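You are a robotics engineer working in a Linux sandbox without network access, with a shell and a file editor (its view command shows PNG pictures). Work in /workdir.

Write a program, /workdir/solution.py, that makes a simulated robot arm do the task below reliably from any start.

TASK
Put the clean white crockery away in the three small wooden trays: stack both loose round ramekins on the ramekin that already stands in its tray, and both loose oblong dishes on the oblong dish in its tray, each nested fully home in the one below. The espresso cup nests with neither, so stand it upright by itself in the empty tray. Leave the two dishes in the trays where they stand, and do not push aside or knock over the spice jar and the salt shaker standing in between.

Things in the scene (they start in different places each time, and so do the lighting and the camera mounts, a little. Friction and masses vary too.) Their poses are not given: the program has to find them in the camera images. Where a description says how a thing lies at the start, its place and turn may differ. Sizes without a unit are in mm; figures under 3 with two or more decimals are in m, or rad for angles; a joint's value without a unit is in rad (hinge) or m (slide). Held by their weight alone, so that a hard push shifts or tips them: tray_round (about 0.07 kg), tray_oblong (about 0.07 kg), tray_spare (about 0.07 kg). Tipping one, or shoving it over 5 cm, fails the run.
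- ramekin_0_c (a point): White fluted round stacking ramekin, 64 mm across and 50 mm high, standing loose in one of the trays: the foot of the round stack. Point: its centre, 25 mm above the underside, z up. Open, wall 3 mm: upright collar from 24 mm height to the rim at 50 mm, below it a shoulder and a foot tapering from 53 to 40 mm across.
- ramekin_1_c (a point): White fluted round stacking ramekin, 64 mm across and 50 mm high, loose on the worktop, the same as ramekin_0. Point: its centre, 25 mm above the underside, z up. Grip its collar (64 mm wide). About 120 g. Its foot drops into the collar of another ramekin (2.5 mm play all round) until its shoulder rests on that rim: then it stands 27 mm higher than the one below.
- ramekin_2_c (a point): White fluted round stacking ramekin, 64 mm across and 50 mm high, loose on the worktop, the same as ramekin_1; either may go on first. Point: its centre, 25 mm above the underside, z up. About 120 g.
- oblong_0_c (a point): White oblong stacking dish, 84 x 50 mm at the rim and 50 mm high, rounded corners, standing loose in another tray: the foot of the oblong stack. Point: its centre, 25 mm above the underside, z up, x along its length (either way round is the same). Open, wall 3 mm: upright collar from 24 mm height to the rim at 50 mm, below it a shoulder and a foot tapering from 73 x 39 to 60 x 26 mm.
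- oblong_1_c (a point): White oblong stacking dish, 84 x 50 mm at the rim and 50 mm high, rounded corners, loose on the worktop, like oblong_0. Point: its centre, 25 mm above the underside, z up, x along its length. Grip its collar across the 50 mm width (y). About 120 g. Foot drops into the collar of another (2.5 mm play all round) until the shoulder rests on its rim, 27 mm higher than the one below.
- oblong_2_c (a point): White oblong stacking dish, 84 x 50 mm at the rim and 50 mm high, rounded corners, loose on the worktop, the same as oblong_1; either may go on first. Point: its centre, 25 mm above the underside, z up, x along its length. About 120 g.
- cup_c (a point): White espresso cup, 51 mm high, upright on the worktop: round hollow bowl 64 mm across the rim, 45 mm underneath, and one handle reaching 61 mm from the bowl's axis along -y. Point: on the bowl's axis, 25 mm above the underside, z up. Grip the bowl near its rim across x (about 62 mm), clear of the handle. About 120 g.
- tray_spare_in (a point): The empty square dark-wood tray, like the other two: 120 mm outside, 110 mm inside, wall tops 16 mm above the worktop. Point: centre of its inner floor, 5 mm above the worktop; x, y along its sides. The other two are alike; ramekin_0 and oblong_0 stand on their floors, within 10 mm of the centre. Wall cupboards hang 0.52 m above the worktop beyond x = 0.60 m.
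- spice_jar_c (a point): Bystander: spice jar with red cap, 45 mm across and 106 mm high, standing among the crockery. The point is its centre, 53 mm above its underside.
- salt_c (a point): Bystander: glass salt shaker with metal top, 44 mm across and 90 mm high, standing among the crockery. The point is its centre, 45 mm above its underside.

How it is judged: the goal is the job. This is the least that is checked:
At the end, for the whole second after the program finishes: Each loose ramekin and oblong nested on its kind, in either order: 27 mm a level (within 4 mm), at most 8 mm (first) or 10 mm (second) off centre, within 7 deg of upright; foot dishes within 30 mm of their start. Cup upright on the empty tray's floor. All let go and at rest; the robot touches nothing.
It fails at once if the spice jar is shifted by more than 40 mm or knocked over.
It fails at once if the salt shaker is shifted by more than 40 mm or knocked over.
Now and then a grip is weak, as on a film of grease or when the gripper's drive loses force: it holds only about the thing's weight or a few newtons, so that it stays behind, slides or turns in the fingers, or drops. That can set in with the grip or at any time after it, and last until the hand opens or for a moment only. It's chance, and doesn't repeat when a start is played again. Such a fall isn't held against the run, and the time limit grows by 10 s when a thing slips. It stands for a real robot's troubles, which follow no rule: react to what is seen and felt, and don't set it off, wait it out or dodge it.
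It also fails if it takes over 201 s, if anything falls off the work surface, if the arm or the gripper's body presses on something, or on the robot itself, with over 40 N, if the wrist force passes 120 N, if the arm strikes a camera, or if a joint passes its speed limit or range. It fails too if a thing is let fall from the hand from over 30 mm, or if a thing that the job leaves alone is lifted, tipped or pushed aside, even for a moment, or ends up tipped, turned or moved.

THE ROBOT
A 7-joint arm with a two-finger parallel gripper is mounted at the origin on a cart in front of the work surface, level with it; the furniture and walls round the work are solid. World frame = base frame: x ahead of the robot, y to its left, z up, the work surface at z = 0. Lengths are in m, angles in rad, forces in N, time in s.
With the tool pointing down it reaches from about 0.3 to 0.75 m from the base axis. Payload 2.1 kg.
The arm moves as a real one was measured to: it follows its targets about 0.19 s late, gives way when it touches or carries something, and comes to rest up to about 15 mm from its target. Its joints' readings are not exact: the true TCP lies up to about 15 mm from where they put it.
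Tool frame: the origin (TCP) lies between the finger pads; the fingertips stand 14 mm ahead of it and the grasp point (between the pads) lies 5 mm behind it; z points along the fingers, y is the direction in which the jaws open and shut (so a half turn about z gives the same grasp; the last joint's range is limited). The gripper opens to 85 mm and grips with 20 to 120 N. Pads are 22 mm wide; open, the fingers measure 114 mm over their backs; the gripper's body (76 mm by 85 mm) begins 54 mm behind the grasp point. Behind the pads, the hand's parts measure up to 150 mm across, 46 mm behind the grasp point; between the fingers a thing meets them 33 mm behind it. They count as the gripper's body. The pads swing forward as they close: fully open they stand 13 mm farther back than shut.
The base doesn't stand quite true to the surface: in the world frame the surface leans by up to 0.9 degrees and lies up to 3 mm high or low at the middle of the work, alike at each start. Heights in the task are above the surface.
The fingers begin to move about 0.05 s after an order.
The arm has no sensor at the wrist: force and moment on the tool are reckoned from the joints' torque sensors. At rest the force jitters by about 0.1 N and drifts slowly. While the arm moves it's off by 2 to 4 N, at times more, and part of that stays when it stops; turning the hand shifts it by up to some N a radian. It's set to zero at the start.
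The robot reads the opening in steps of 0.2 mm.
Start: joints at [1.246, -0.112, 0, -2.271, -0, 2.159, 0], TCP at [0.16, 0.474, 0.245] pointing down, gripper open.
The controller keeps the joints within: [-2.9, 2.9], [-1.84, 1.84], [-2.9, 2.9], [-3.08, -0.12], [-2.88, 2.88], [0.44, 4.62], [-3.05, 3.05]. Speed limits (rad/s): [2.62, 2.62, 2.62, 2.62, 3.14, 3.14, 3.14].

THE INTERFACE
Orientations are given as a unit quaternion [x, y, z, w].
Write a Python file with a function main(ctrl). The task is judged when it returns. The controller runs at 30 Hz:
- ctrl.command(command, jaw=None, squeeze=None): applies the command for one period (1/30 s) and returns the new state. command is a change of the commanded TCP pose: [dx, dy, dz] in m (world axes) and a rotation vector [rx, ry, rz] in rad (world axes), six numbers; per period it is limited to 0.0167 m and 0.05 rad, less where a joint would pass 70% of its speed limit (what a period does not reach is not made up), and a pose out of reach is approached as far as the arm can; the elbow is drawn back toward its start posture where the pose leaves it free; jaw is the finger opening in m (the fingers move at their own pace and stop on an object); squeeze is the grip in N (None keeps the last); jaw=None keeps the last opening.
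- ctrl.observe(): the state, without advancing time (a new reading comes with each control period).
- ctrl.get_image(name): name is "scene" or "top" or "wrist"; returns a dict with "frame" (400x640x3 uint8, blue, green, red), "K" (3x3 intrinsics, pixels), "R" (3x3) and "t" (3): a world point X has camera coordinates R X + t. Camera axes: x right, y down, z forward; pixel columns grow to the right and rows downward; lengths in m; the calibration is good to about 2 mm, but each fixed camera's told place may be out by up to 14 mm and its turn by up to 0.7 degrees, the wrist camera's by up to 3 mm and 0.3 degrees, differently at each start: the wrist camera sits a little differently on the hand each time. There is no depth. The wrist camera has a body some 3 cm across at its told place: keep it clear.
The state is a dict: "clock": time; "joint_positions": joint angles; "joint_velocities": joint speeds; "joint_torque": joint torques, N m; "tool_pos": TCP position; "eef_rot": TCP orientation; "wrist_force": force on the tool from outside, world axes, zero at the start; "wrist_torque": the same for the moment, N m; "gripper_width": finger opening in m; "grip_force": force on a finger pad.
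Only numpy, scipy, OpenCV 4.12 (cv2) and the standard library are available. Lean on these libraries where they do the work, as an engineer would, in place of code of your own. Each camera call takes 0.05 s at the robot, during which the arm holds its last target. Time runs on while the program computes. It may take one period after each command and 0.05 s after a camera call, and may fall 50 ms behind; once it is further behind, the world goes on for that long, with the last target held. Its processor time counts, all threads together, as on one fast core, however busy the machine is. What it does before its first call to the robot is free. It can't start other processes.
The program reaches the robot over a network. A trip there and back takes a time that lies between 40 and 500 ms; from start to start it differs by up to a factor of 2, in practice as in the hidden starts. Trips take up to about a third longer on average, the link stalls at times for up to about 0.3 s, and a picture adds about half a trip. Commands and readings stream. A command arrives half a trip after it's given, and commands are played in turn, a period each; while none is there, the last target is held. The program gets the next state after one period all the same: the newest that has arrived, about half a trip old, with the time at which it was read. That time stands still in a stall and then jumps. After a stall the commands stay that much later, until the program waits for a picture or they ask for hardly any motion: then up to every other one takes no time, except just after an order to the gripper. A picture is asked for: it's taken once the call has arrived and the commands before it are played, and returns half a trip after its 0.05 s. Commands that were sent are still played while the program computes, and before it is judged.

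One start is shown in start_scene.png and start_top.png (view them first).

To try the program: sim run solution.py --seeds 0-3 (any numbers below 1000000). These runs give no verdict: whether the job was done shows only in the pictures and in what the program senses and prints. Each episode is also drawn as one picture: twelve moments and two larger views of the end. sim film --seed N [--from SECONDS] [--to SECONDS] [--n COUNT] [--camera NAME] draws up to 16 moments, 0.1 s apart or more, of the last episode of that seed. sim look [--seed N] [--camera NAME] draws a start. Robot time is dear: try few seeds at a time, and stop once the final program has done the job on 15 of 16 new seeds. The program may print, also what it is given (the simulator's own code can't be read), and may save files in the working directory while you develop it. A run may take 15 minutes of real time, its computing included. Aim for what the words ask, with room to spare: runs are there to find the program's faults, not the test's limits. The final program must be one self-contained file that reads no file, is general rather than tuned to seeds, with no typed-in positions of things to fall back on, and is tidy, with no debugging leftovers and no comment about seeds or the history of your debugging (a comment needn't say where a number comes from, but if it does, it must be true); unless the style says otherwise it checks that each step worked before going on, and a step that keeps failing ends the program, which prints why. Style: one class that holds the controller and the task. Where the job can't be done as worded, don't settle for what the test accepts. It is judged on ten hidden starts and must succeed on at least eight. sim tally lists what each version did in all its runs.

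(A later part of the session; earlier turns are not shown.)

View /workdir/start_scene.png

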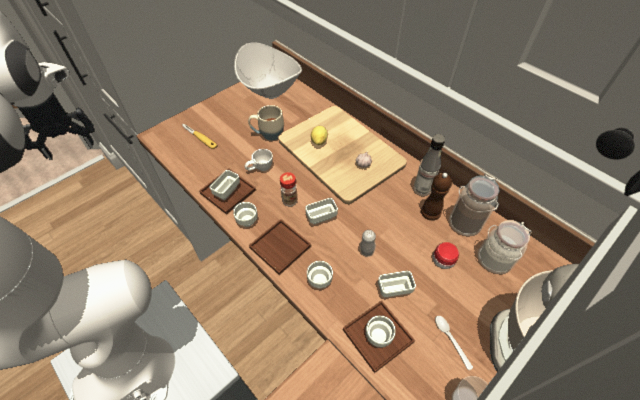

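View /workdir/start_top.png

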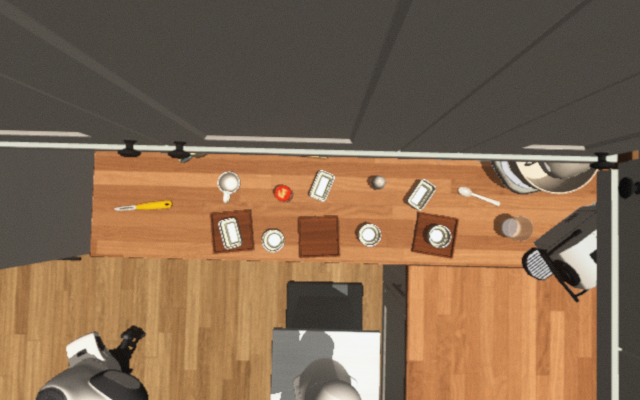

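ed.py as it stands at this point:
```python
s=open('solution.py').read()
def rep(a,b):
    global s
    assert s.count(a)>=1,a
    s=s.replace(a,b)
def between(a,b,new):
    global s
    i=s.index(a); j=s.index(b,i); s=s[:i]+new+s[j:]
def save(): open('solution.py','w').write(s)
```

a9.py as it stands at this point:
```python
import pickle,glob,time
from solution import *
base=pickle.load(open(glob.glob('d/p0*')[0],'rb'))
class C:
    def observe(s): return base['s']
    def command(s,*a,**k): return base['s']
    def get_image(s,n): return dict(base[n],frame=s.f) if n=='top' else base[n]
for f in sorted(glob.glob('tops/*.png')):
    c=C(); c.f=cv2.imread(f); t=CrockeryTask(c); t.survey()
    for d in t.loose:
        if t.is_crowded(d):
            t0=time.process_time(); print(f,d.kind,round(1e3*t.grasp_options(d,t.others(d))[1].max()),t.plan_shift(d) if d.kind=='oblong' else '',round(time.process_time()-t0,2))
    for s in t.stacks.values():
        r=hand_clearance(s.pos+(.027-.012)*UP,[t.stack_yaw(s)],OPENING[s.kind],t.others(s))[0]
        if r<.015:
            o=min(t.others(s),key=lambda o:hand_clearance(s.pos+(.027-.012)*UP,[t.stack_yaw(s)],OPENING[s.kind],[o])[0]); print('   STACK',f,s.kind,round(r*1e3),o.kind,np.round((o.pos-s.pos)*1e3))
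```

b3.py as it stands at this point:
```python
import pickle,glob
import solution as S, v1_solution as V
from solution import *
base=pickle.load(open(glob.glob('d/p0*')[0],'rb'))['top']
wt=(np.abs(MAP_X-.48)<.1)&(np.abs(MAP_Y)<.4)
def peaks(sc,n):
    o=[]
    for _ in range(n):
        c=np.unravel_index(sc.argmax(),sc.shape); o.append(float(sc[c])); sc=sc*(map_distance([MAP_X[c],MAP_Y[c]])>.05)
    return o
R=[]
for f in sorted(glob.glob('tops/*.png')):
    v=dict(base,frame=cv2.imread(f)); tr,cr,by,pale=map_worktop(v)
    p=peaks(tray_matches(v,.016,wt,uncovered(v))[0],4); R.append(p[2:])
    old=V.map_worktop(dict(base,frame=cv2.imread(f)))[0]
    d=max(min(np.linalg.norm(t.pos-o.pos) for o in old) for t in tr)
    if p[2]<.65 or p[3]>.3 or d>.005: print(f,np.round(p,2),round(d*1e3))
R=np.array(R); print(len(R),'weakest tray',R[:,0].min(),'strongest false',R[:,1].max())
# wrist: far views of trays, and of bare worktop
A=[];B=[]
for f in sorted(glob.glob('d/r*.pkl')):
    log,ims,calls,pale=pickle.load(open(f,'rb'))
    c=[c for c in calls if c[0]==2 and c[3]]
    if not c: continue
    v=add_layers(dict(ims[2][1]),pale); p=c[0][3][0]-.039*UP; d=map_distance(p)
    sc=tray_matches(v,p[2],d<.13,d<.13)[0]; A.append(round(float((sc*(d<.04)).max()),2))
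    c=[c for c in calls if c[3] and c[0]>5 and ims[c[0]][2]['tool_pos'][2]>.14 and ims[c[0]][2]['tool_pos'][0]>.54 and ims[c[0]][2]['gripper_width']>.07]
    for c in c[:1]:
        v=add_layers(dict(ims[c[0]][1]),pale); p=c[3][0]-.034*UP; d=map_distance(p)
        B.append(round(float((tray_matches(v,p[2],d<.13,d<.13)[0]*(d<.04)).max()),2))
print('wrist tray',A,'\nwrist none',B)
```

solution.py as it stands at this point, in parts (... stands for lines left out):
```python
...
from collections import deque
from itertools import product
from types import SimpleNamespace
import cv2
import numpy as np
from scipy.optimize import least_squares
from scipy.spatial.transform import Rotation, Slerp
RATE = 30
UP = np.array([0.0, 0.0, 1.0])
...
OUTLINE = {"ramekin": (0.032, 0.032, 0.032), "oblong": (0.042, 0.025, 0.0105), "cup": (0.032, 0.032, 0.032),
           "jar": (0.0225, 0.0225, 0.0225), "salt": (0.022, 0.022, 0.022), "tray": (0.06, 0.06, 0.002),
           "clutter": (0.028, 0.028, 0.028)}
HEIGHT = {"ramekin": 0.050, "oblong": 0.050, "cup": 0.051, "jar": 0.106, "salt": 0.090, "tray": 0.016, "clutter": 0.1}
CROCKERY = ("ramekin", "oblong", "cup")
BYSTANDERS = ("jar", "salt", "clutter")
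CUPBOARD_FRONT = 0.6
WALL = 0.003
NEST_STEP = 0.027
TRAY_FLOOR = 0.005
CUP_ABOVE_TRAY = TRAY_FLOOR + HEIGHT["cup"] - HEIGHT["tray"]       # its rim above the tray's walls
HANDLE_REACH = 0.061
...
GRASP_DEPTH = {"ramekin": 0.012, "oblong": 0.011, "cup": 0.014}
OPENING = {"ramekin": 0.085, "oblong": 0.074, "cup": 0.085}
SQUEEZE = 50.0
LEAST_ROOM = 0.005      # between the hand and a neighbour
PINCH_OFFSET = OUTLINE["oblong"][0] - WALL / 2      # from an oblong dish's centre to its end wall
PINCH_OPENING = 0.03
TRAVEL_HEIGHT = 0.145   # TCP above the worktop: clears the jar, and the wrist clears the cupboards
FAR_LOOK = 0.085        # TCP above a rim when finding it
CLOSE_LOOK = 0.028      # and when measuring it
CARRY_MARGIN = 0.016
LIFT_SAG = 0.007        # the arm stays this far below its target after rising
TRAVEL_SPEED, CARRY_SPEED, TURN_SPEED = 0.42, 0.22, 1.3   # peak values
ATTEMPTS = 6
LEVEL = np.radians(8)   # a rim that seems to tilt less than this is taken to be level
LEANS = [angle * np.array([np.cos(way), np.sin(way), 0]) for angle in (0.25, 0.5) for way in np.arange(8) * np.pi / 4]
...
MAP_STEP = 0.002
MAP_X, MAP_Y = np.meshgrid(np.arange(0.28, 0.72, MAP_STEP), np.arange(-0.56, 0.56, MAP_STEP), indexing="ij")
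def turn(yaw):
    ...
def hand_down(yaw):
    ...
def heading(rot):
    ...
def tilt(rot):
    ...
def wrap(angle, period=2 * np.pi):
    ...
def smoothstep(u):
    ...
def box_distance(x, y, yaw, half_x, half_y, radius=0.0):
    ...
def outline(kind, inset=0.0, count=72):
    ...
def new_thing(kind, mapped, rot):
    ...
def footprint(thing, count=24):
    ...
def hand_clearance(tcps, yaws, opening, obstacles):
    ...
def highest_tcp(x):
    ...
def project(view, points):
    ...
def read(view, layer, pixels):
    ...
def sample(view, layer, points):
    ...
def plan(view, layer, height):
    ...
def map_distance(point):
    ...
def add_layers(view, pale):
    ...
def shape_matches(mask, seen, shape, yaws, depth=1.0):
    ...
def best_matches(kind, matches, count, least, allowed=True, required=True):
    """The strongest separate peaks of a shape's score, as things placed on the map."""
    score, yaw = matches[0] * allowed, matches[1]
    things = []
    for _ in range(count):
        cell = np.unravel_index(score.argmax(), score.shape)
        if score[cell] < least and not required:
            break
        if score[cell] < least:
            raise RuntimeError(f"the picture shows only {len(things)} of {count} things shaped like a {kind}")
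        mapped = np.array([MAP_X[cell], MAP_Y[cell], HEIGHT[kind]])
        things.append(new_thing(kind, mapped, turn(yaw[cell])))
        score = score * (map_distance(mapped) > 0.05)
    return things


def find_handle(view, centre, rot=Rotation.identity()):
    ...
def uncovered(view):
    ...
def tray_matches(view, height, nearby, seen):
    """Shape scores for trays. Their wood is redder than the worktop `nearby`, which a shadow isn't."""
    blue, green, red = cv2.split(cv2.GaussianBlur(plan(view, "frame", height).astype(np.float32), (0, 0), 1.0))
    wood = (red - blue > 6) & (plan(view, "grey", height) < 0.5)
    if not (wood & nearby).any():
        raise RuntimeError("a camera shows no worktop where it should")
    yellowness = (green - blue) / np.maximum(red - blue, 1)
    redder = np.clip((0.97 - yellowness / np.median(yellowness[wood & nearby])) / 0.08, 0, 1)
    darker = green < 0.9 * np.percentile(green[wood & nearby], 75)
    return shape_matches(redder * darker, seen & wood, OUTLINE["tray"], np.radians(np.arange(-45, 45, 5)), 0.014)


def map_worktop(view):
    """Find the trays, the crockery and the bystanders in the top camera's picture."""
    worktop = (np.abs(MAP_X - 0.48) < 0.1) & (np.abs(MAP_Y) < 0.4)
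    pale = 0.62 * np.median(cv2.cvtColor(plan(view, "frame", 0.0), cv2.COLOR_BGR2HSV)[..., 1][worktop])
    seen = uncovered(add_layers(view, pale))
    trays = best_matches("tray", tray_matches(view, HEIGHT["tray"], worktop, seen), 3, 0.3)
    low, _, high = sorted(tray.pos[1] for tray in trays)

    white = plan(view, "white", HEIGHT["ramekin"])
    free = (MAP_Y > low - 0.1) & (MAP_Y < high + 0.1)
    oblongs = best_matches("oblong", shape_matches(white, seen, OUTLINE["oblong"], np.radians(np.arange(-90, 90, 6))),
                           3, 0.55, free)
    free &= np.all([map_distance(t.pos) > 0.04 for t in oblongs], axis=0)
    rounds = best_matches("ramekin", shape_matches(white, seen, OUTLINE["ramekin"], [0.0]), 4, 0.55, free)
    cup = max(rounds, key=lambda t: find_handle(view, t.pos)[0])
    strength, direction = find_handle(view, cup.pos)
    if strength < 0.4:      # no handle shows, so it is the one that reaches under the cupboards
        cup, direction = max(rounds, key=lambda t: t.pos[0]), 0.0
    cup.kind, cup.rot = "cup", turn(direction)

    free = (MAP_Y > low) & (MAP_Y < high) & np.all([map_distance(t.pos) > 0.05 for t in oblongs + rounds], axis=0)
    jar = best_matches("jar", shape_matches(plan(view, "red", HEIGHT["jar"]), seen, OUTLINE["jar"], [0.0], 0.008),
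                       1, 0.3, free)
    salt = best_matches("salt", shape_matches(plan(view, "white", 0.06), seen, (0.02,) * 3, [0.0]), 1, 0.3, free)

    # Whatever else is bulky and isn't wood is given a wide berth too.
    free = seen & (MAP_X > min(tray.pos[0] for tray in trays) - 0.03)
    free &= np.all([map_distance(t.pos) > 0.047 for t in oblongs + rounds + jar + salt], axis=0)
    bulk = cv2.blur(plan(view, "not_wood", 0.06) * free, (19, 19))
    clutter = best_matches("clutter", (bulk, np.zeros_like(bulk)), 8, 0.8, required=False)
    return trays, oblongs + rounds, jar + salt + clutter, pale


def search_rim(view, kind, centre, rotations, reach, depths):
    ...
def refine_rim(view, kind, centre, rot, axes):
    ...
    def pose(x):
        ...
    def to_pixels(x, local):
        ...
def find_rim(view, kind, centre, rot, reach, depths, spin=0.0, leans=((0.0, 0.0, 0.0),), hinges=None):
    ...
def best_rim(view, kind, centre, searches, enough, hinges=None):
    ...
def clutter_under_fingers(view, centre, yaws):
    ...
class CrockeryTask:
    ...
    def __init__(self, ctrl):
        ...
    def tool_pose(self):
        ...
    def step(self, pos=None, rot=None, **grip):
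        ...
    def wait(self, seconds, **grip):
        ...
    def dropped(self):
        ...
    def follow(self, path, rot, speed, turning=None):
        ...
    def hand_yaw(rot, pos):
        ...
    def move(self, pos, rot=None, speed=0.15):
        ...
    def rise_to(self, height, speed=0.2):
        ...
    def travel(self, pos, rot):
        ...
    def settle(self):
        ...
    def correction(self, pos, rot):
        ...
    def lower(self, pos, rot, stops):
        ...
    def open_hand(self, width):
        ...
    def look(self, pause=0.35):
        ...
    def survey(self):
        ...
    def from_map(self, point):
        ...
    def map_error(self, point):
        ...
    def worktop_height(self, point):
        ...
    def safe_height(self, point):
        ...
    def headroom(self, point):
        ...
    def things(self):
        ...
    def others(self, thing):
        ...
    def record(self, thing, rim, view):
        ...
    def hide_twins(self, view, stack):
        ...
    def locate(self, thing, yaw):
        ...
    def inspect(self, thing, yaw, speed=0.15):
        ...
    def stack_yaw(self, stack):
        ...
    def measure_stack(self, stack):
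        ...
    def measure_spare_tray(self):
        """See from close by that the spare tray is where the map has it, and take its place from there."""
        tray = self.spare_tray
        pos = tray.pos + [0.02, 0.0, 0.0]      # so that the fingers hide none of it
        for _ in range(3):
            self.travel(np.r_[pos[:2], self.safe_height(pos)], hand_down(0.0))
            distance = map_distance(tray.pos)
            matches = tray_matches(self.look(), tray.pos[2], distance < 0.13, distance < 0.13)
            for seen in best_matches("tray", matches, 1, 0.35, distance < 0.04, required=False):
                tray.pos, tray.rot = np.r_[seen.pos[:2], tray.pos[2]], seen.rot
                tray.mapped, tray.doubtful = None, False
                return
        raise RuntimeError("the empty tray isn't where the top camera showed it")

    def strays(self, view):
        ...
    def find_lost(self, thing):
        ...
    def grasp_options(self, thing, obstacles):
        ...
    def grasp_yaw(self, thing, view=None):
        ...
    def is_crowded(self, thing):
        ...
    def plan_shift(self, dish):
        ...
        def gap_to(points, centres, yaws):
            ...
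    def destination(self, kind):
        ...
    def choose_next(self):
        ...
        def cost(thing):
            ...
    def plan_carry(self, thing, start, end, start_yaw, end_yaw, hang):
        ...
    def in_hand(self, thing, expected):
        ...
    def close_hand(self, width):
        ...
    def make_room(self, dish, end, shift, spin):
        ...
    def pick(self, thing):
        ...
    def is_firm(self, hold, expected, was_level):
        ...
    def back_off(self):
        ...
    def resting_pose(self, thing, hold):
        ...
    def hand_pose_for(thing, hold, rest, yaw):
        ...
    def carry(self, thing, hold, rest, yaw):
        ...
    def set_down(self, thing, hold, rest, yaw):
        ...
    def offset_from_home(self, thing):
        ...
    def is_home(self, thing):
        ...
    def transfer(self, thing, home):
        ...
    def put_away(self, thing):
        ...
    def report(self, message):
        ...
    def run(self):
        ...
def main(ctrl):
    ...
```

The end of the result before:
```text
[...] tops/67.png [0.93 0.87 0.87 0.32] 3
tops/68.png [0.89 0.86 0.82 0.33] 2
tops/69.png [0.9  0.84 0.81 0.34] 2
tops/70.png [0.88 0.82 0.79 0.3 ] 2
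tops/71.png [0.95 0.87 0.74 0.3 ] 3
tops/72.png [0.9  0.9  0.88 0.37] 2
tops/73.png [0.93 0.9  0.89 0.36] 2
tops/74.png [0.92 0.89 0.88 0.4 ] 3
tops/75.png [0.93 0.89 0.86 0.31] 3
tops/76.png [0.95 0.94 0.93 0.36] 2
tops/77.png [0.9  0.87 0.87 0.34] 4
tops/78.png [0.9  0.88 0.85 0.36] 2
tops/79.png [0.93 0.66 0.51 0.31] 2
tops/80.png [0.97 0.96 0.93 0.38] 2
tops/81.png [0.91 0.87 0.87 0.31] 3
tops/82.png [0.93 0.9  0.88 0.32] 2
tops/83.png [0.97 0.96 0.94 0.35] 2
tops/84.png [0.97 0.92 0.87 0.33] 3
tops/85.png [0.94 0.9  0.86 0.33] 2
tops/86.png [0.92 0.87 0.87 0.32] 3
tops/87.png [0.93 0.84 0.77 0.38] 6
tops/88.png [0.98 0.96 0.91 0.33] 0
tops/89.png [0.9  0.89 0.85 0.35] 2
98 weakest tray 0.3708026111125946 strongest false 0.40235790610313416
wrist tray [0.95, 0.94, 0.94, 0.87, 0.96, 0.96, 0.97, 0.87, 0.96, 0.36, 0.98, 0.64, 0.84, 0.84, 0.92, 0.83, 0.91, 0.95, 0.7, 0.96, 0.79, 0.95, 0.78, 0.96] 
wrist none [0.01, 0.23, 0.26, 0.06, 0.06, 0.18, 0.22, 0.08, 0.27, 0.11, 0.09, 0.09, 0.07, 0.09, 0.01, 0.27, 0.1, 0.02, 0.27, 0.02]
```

```bash
cd /workdir; python3 - <<'E'
from ed import *
between('''    darker = green < 0.9''','''def map_worktop''','''    brightness = green / np.percentile(green[wood & nearby], 75)
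    likely = 0.7 * redder * (brightness < 0.9) + 0.3 * (brightness < 0.62)     # darkness helps where glare pales the colour
    return shape_matches(likely, seen & wood, OUTLINE["tray"], np.radians(np.arange(-45, 45, 5)), 0.014)


''')
rep('''    likely = 0.7 * redder * (brightness < 0.9) + 0.3 * (brightness < 0.62)     # darkness helps where glare pales the colour''','''    # Darkness counts a little too, for where glare pales the colour.
    likely = 0.7 * redder * (brightness < 0.9) + 0.3 * (brightness < 0.62)''')
rep('score = score * (map_distance(mapped) > 0.05)','score = score * (map_distance(mapped) > (0.11 if kind == "tray" else 0.05))')
rep('matches, 1, 0.35, distance','matches, 1, 0.3, distance')
save()
E
sed -i 's/MAP_Y\[c\]\])>.05)/MAP_Y[c]])>.11)/; s/p\[2\]<.65 or p\[3\]>.3 or d>.005/p[2]<.65 or p[3]>.2 or d>.005/' b3.py; python3 b3.py; awk 'length>120{print NR": "length}' solution.py
```

```text
tops/01.png [0.98 0.91 0.91 0.25] 2
tops/03.png [0.97 0.94 0.9  0.21] 0
tops/04.png [0.97 0.96 0.95 0.24] 0
tops/100.png [0.95 0.92 0.89 0.21] 2
tops/101.png [0.98 0.96 0.88 0.28] 2
tops/105.png [0.96 0.89 0.89 0.21] 0
tops/106.png [0.89 0.89 0.72 0.21] 2
tops/107.png [0.97 0.95 0.92 0.2 ] 2
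tops/108.png [0.97 0.97 0.93 0.23] 2
tops/11.png [0.86 0.84 0.84 0.25] 3
tops/110.png [0.85 0.84 0.83 0.22] 4
tops/111.png [0.85 0.76 0.67 0.32] 230
tops/12.png [0.93 0.85 0.82 0.26] 2
tops/14.png [0.88 0.87 0.84 0.31] 2
tops/15.png [0.97 0.93 0.93 0.37] 2
tops/16.png [0.98 0.96 0.9  0.21] 2
tops/20.png [0.73 0.69 0.48 0.2 ] 4
tops/21.png [0.94 0.91 0.87 0.23] 2
tops/22.png [0.92 0.91 0.91 0.24] 0
tops/24.png [0.96 0.96 0.96 0.21] 2
tops/25.png [0.87 0.8  0.76 0.27] 3
tops/26.png [0.94 0.91 0.88 0.29] 0
tops/27.png [0.94 0.94 0.85 0.24] 0
tops/28.png [0.97 0.94 0.91 0.21] 2
tops/29.png [0.94 0.93 0.93 0.24] 0
tops/30.png [0.94 0.91 0.9  0.25] 3
tops/31.png [0.93 0.91 0.9  0.28] 0
tops/33.png [0.92 0.9  0.86 0.23] 2
tops/34.png [0.96 0.92 0.9  0.29] 2
tops/35.png [0.9  0.87 0.87 0.21] 2
tops/40.png [0.94 0.92 0.92 0.3 ] 2
tops/44.png [0.93 0.92 0.9  0.22] 2
tops/45.png [0.96 0.88 0.88 0.2 ] 4
tops/46.png [0.95 0.93 0.93 0.36] 2
tops/48.png [0.94 0.93 0.89 0.24] 2
tops/49.png [0.97 0.96 0.95 0.2 ] 2
tops/50.png [0.91 0.9  0.86 0.22] 2
tops/53.png [0.94 0.93 0.89 0.21] 3
tops/54.png [0.9  0.88 0.85 0.26] 2
tops/55.png [0.94 0.9  0.87 0.3 ] 0
tops/56.png [0.97 0.92 0.92 0.21] 4
tops/60.png [0.94 0.93 0.9  0.25] 2
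tops/62.png [0.96 0.95 0.94 0.27] 3
tops/64.png [0.97 0.92 0.92 0.29] 0
tops/66.png [0.98 0.96 0.91 0.21] 2
tops/67.png [0.95 0.89 0.88 0.21] 2
tops/68.png [0.88 0.87 0.85 0.23] 2
tops/69.png [0.91 0.87 0.82 0.27] 2
tops/70.png [0.84 0.82 0.76 0.22] 2
tops/73.png [0.93 0.9  0.89 0.3 ] 0
tops/74.png [0.92 0.89 0.86 0.24] 2
tops/75.png [0.92 0.88 0.84 0.24] 3
tops/76.png [0.96 0.93 0.92 0.2 ] 2
tops/77.png [0.91 0.89 0.87 0.22] 3
tops/79.png [0.95 0.74 0.5  0.25] 2
tops/80.png [0.96 0.95 0.93 0.21] 2
tops/84.png [0.97 0.93 0.88 0.22] 3
tops/85.png [0.95 0.92 0.86 0.23] 2
tops/87.png [0.9  0.82 0.76 0.22] 4
tops/89.png [0.92 0.91 0.87 0.21] 2
98 weakest tray 0.4822097902859642 strongest false 0.3703704487978398
wrist tray [0.92, 0.81, 0.89, 0.88, 0.89, 0.88, 0.81, 0.74, 0.88, 0.43, 0.82, 0.71, 0.79, 0.78, 0.9, 0.82, 0.81, 0.84, 0.74, 0.89, 0.83, 0.85, 0.83, 0.89] 
wrist none [0.09, 0.19, 0.27, 0.06, 0.07, 0.17, 0.21, 0.13, 0.29, 0.11, 0.11, 0.11, 0.06, 0.07, 0.08, 0.24, 0.11, 0.09, 0.24, 0.09]
```

```bash
cd /workdir; python3 - <<'E'
from ed import *
rep('''    trays = best_matches("tray", tray_matches(view, HEIGHT["tray"], worktop, seen), 3, 0.3)''','''    whole = cv2.erode(seen.astype(np.uint8), np.ones((61, 61)), borderValue=0)      # a tray here is in full view
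    trays = best_matches("tray", tray_matches(view, HEIGHT["tray"], worktop, seen), 3, 0.3, whole)''')
save()
E
sed -i 's/uncovered(v))\[0\],4)/uncovered(v))[0]*cv2.erode(uncovered(v).astype("u1"),np.ones((61,61)),borderValue=0),4)/; s/p\[3\]>.2 /p[3]>.25 /' b3.py; python3 b3.py; python3 a9.py | grep -E "None|STACK|Error"; sim run solution.py --seeds 111,20
```

```text
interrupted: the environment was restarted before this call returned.
```

Call bash:
```json
{"restart": true}
```

```bash
cd /workdir; pgrep -af "sim |b3.py|a9.py"; ls -lt pics | head -4; diff v1_solution.py solution.py; python3 -c "import solution; print('imports')"; timeout 30 sim tally | tail -30
```

```text
total 82496
-rw-r--r-- 1 agent agent  385785 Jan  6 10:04 look_114.png
-rw-r--r-- 1 agent agent  394826 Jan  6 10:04 look_113.png
-rw-r--r-- 1 agent agent  387433 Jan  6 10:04 look_112.png
208c208
<     """The strongest separate peaks of a shape's score, as things in the top camera's frame."""
---
>     """The strongest separate peaks of a shape's score, as things placed on the map."""
216c216
<             raise RuntimeError(f"the top camera shows only {len(things)} of {count} things shaped like a {kind}")
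---
>             raise RuntimeError(f"the picture shows only {len(things)} of {count} things shaped like a {kind}")
219c219
<         score = score * (map_distance(mapped) > 0.05)
---
>         score = score * (map_distance(mapped) > (0.11 if kind == "tray" else 0.05))
240a241,254
> def tray_matches(view, height, nearby, seen):
>     """Shape scores for trays. Their wood is redder than the worktop `nearby`, which a shadow isn't."""
>     blue, green, red = cv2.split(cv2.GaussianBlur(plan(view, "frame", height).astype(np.float32), (0, 0), 1.0))
>     wood = (red - blue > 6) & (plan(view, "grey", height) < 0.5)
>     if not (wood & nearby).any():
>         raise RuntimeError("a camera shows no worktop where it should")
>     yellowness = (green - blue) / np.maximum(red - blue, 1)
>     redder = np.clip((0.97 - yellowness / np.median(yellowness[wood & nearby])) / 0.08, 0, 1)
>     brightness = green / np.percentile(green[wood & nearby], 75)
>     # Darkness counts a little too, for where glare pales the colour.
>     likely = 0.7 * redder * (brightness < 0.9) + 0.3 * (brightness < 0.62)
>     return shape_matches(likely, seen & wood, OUTLINE["tray"], np.radians(np.arange(-45, 45, 5)), 0.014)
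> 
> 
244,245c258
<     colour = plan(view, "frame", HEIGHT["tray"])
<     pale = 0.62 * np.median(cv2.cvtColor(colour, cv2.COLOR_BGR2HSV)[..., 1][worktop])
---
>     pale = 0.62 * np.median(cv2.cvtColor(plan(view, "frame", 0.0), cv2.COLOR_BGR2HSV)[..., 1][worktop])
247,250c260,261
< 
<     dark_wood = (colour[..., 1] < 0.66 * np.median(colour[..., 1][worktop])) * (1 - plan(view, "grey", HEIGHT["tray"]))
<     squares = shape_matches(dark_wood, seen, OUTLINE["tray"], np.radians(np.arange(-45, 45, 5)), 0.014)
<     trays = best_matches("tray", squares, 3, 0.35)
---
>     whole = cv2.erode(seen.astype(np.uint8), np.ones((61, 61)), borderValue=0)      # a tray here is in full view
>     trays = best_matches("tray", tray_matches(view, HEIGHT["tray"], worktop, seen), 3, 0.3, whole)
556a568,570
>     def map_error(self, point):
>         return self.from_map(point) - point
> 
637a652,665
>     def measure_spare_tray(self):
>         """See from close by that the spare tray is where the map has it, and take its place from there."""
>         tray = self.spare_tray
>         pos = tray.pos + [0.02, 0.0, 0.0]      # so that the fingers hide none of it
>         for _ in range(3):
>             self.travel(np.r_[pos[:2], self.safe_height(pos)], hand_down(0.0))
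>             distance = map_distance(tray.pos)
>             matches = tray_matches(self.look(), tray.pos[2], distance < 0.13, distance < 0.13)
>             for seen in best_matches("tray", matches, 1, 0.3, distance < 0.04, required=False):
>                 tray.pos, tray.rot = np.r_[seen.pos[:2], tray.pos[2]], seen.rot
>                 tray.mapped, tray.doubtful = None, False
>                 return
>         raise RuntimeError("the empty tray isn't where the top camera showed it")
> 
646c674
<                 top = footprint(thing) - (self.from_map(thing.pos) - thing.pos)[:2]
---
>                 top = footprint(thing) - self.map_error(thing.pos)[:2]
659c687
<         on_worktop = MAP_X > min(tray.mapped[0] for tray in self.trays) - 0.05
---
>         on_worktop = MAP_X > min((tray.pos - self.map_error(tray.pos))[0] for tray in self.trays) - 0.05
724c752
<         litter = np.c_[MAP_X[self.litter > 0], MAP_Y[self.litter > 0]][::4] + (self.from_map(dish.pos) - dish.pos)[:2]
---
>         litter = np.c_[MAP_X[self.litter > 0], MAP_Y[self.litter > 0]][::4] + self.map_error(dish.pos)[:2]
894c922
<         self.report(f"the grip on the {thing.kind} is weak ({self.state['grip_force']:.0f} N) or slipping: gripping anew")
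---
>         self.report(f"the {thing.kind} isn't held firmly (grip {self.state['grip_force']:.0f} N): gripping anew")
1008c1036
<                 for other in self.stacks.values():
---
>                 for other in [*self.stacks.values(), self.spare_tray]:
1017a1046,1047
>             if thing.kind == "cup" and (self.spare_tray.mapped is not None or self.spare_tray.doubtful):
>                 self.measure_spare_tray()
imports
version 1, probe0.py: 1 runs, on seeds 1; peak wrist force 0 N, highest fall 0 mm, largest shift of a thing to be left alone 0 mm
version 2, probe1.py: 1 runs, on seeds 1; peak wrist force 1 N, highest fall 0 mm, largest shift of a thing to be left alone 0 mm
version 3, probe2.py: 1 runs, on seeds 1; peak wrist force 10 N, highest fall 0 mm, largest shift of a thing to be left alone 2 mm
version 4, dev.py: 5 runs, on seeds 2,23-26; peak wrist force 12 N, highest fall 2 mm, largest shift of a thing to be left alone 10 mm
version 5, dev.py: 1 runs, on seeds 24; peak wrist force 12 N, highest fall 0 mm, largest shift of a thing to be left alone 1 mm
version 6, dev.py: 3 runs, on seeds 3-5; peak wrist force 9 N, highest fall 49 mm, largest shift of a thing to be left alone 0 mm
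version 7, dev.py: 4 runs, on seeds 3,14,16,20; peak wrist force 16 N, highest fall 0 mm, largest shift of a thing to be left alone 19 mm
version 8, dev.py: 4 runs, on seeds 12,16,74-75; peak wrist force 11 N, highest fall 0 mm, largest shift of a thing to be left alone 2 mm
version 9, dev.py: 4 runs, on seeds 4,6,10-11; peak wrist force 18 N, highest fall 58 mm, largest shift of a thing to be left alone 114 mm
version 10, dev.py: 3 runs, on seeds 4,10-11; peak wrist force 10 N, highest fall 47 mm, largest shift of a thing to be left alone 13 mm
version 11, solution.py: 12 runs, on seeds 100-111; peak wrist force 12 N, highest fall 0 mm, largest shift of a thing to be left alone 3 mm
version 12, solution.py as it stands: 2 runs, on seeds 20,111; peak wrist force 10 N, highest fall 0 mm, largest shift of a thing to be left alone 2 mm
```

```bash
cd /workdir; (timeout 540 sim run solution.py --seeds 112-113 > last.txt 2>&1 &) ; grep -l "weakest tray" /tmp/bash_jobs.*/*/stdout 2>/dev/null | xargs -r ls -t | head -1 | xargs -r tail -32; ls -lt pics | grep -E "_(20|111)\.png"
```

```bash
cd /workdir; for s in 111 20; do timeout 50 sim film --seed $s --from 85 --n 4 --camera top; done
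```

```text
tops/111.png [0.85 0.76 0.67 0.21] 230
tops/20.png [0.73 0.69 0.48 0.2 ] 4
tops/25.png [0.87 0.8  0.76 0.27] 3
tops/79.png [0.95 0.74 0.5  0.18] 2
98 weakest tray 0.4822097902859642 strongest false 0.27493158562325054
wrist tray [0.92, 0.81, 0.89, 0.88, 0.89, 0.88, 0.81, 0.74, 0.88, 0.43, 0.82, 0.71, 0.79, 0.78, 0.9, 0.82, 0.81, 0.84, 0.74, 0.89, 0.83, 0.85, 0.83, 0.89] 
wrist none [0.09, 0.19, 0.27, 0.06, 0.07, 0.17, 0.21, 0.13, 0.29, 0.11, 0.11, 0.11, 0.06, 0.07, 0.08, 0.24, 0.11, 0.09, 0.24, 0.09]
-rw-r--r-- 1 agent agent  391674 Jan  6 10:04 look_111.png
-rw-r--r-- 1 agent agent 1001828 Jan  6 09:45 film_39_111.png
-rw-r--r-- 1 agent agent  886817 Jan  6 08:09 film_16_20.png
-rw-r--r-- 1 agent agent  387145 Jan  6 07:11 look_20.png
```

```text
picture: /workdir/pics/part_4_111.png
picture: /workdir/pics/part_5_20.png
```

View /workdir/pics/part_4_111.png

View /workdir/pics/part_5_20.png

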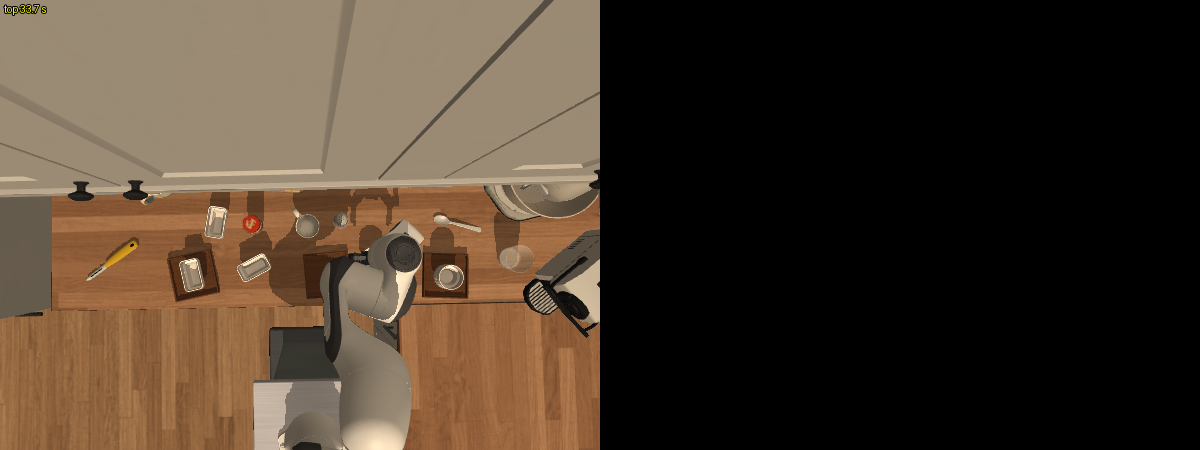

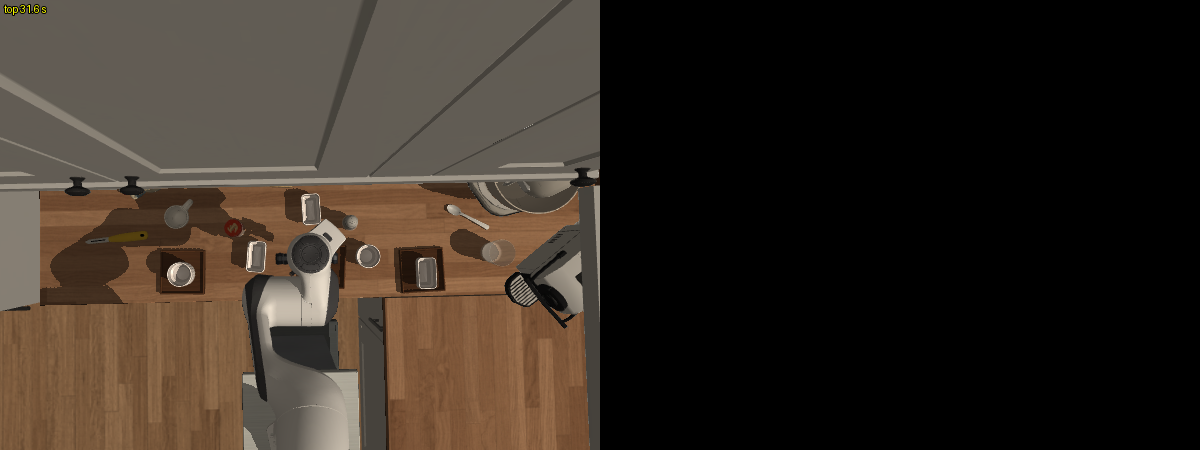

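```bash
cd /workdir; (timeout 660 sim run solution.py --seeds 111,20 > last2.txt 2>&1 &); for i in $(seq 130); do sleep 5; grep -qE "^[0-9]+ run" last.txt && grep -qE "^[0-9]+ run" last2.txt && break; pgrep -f "sim run" >/dev/null || break; done; cat last.txt last2.txt
```

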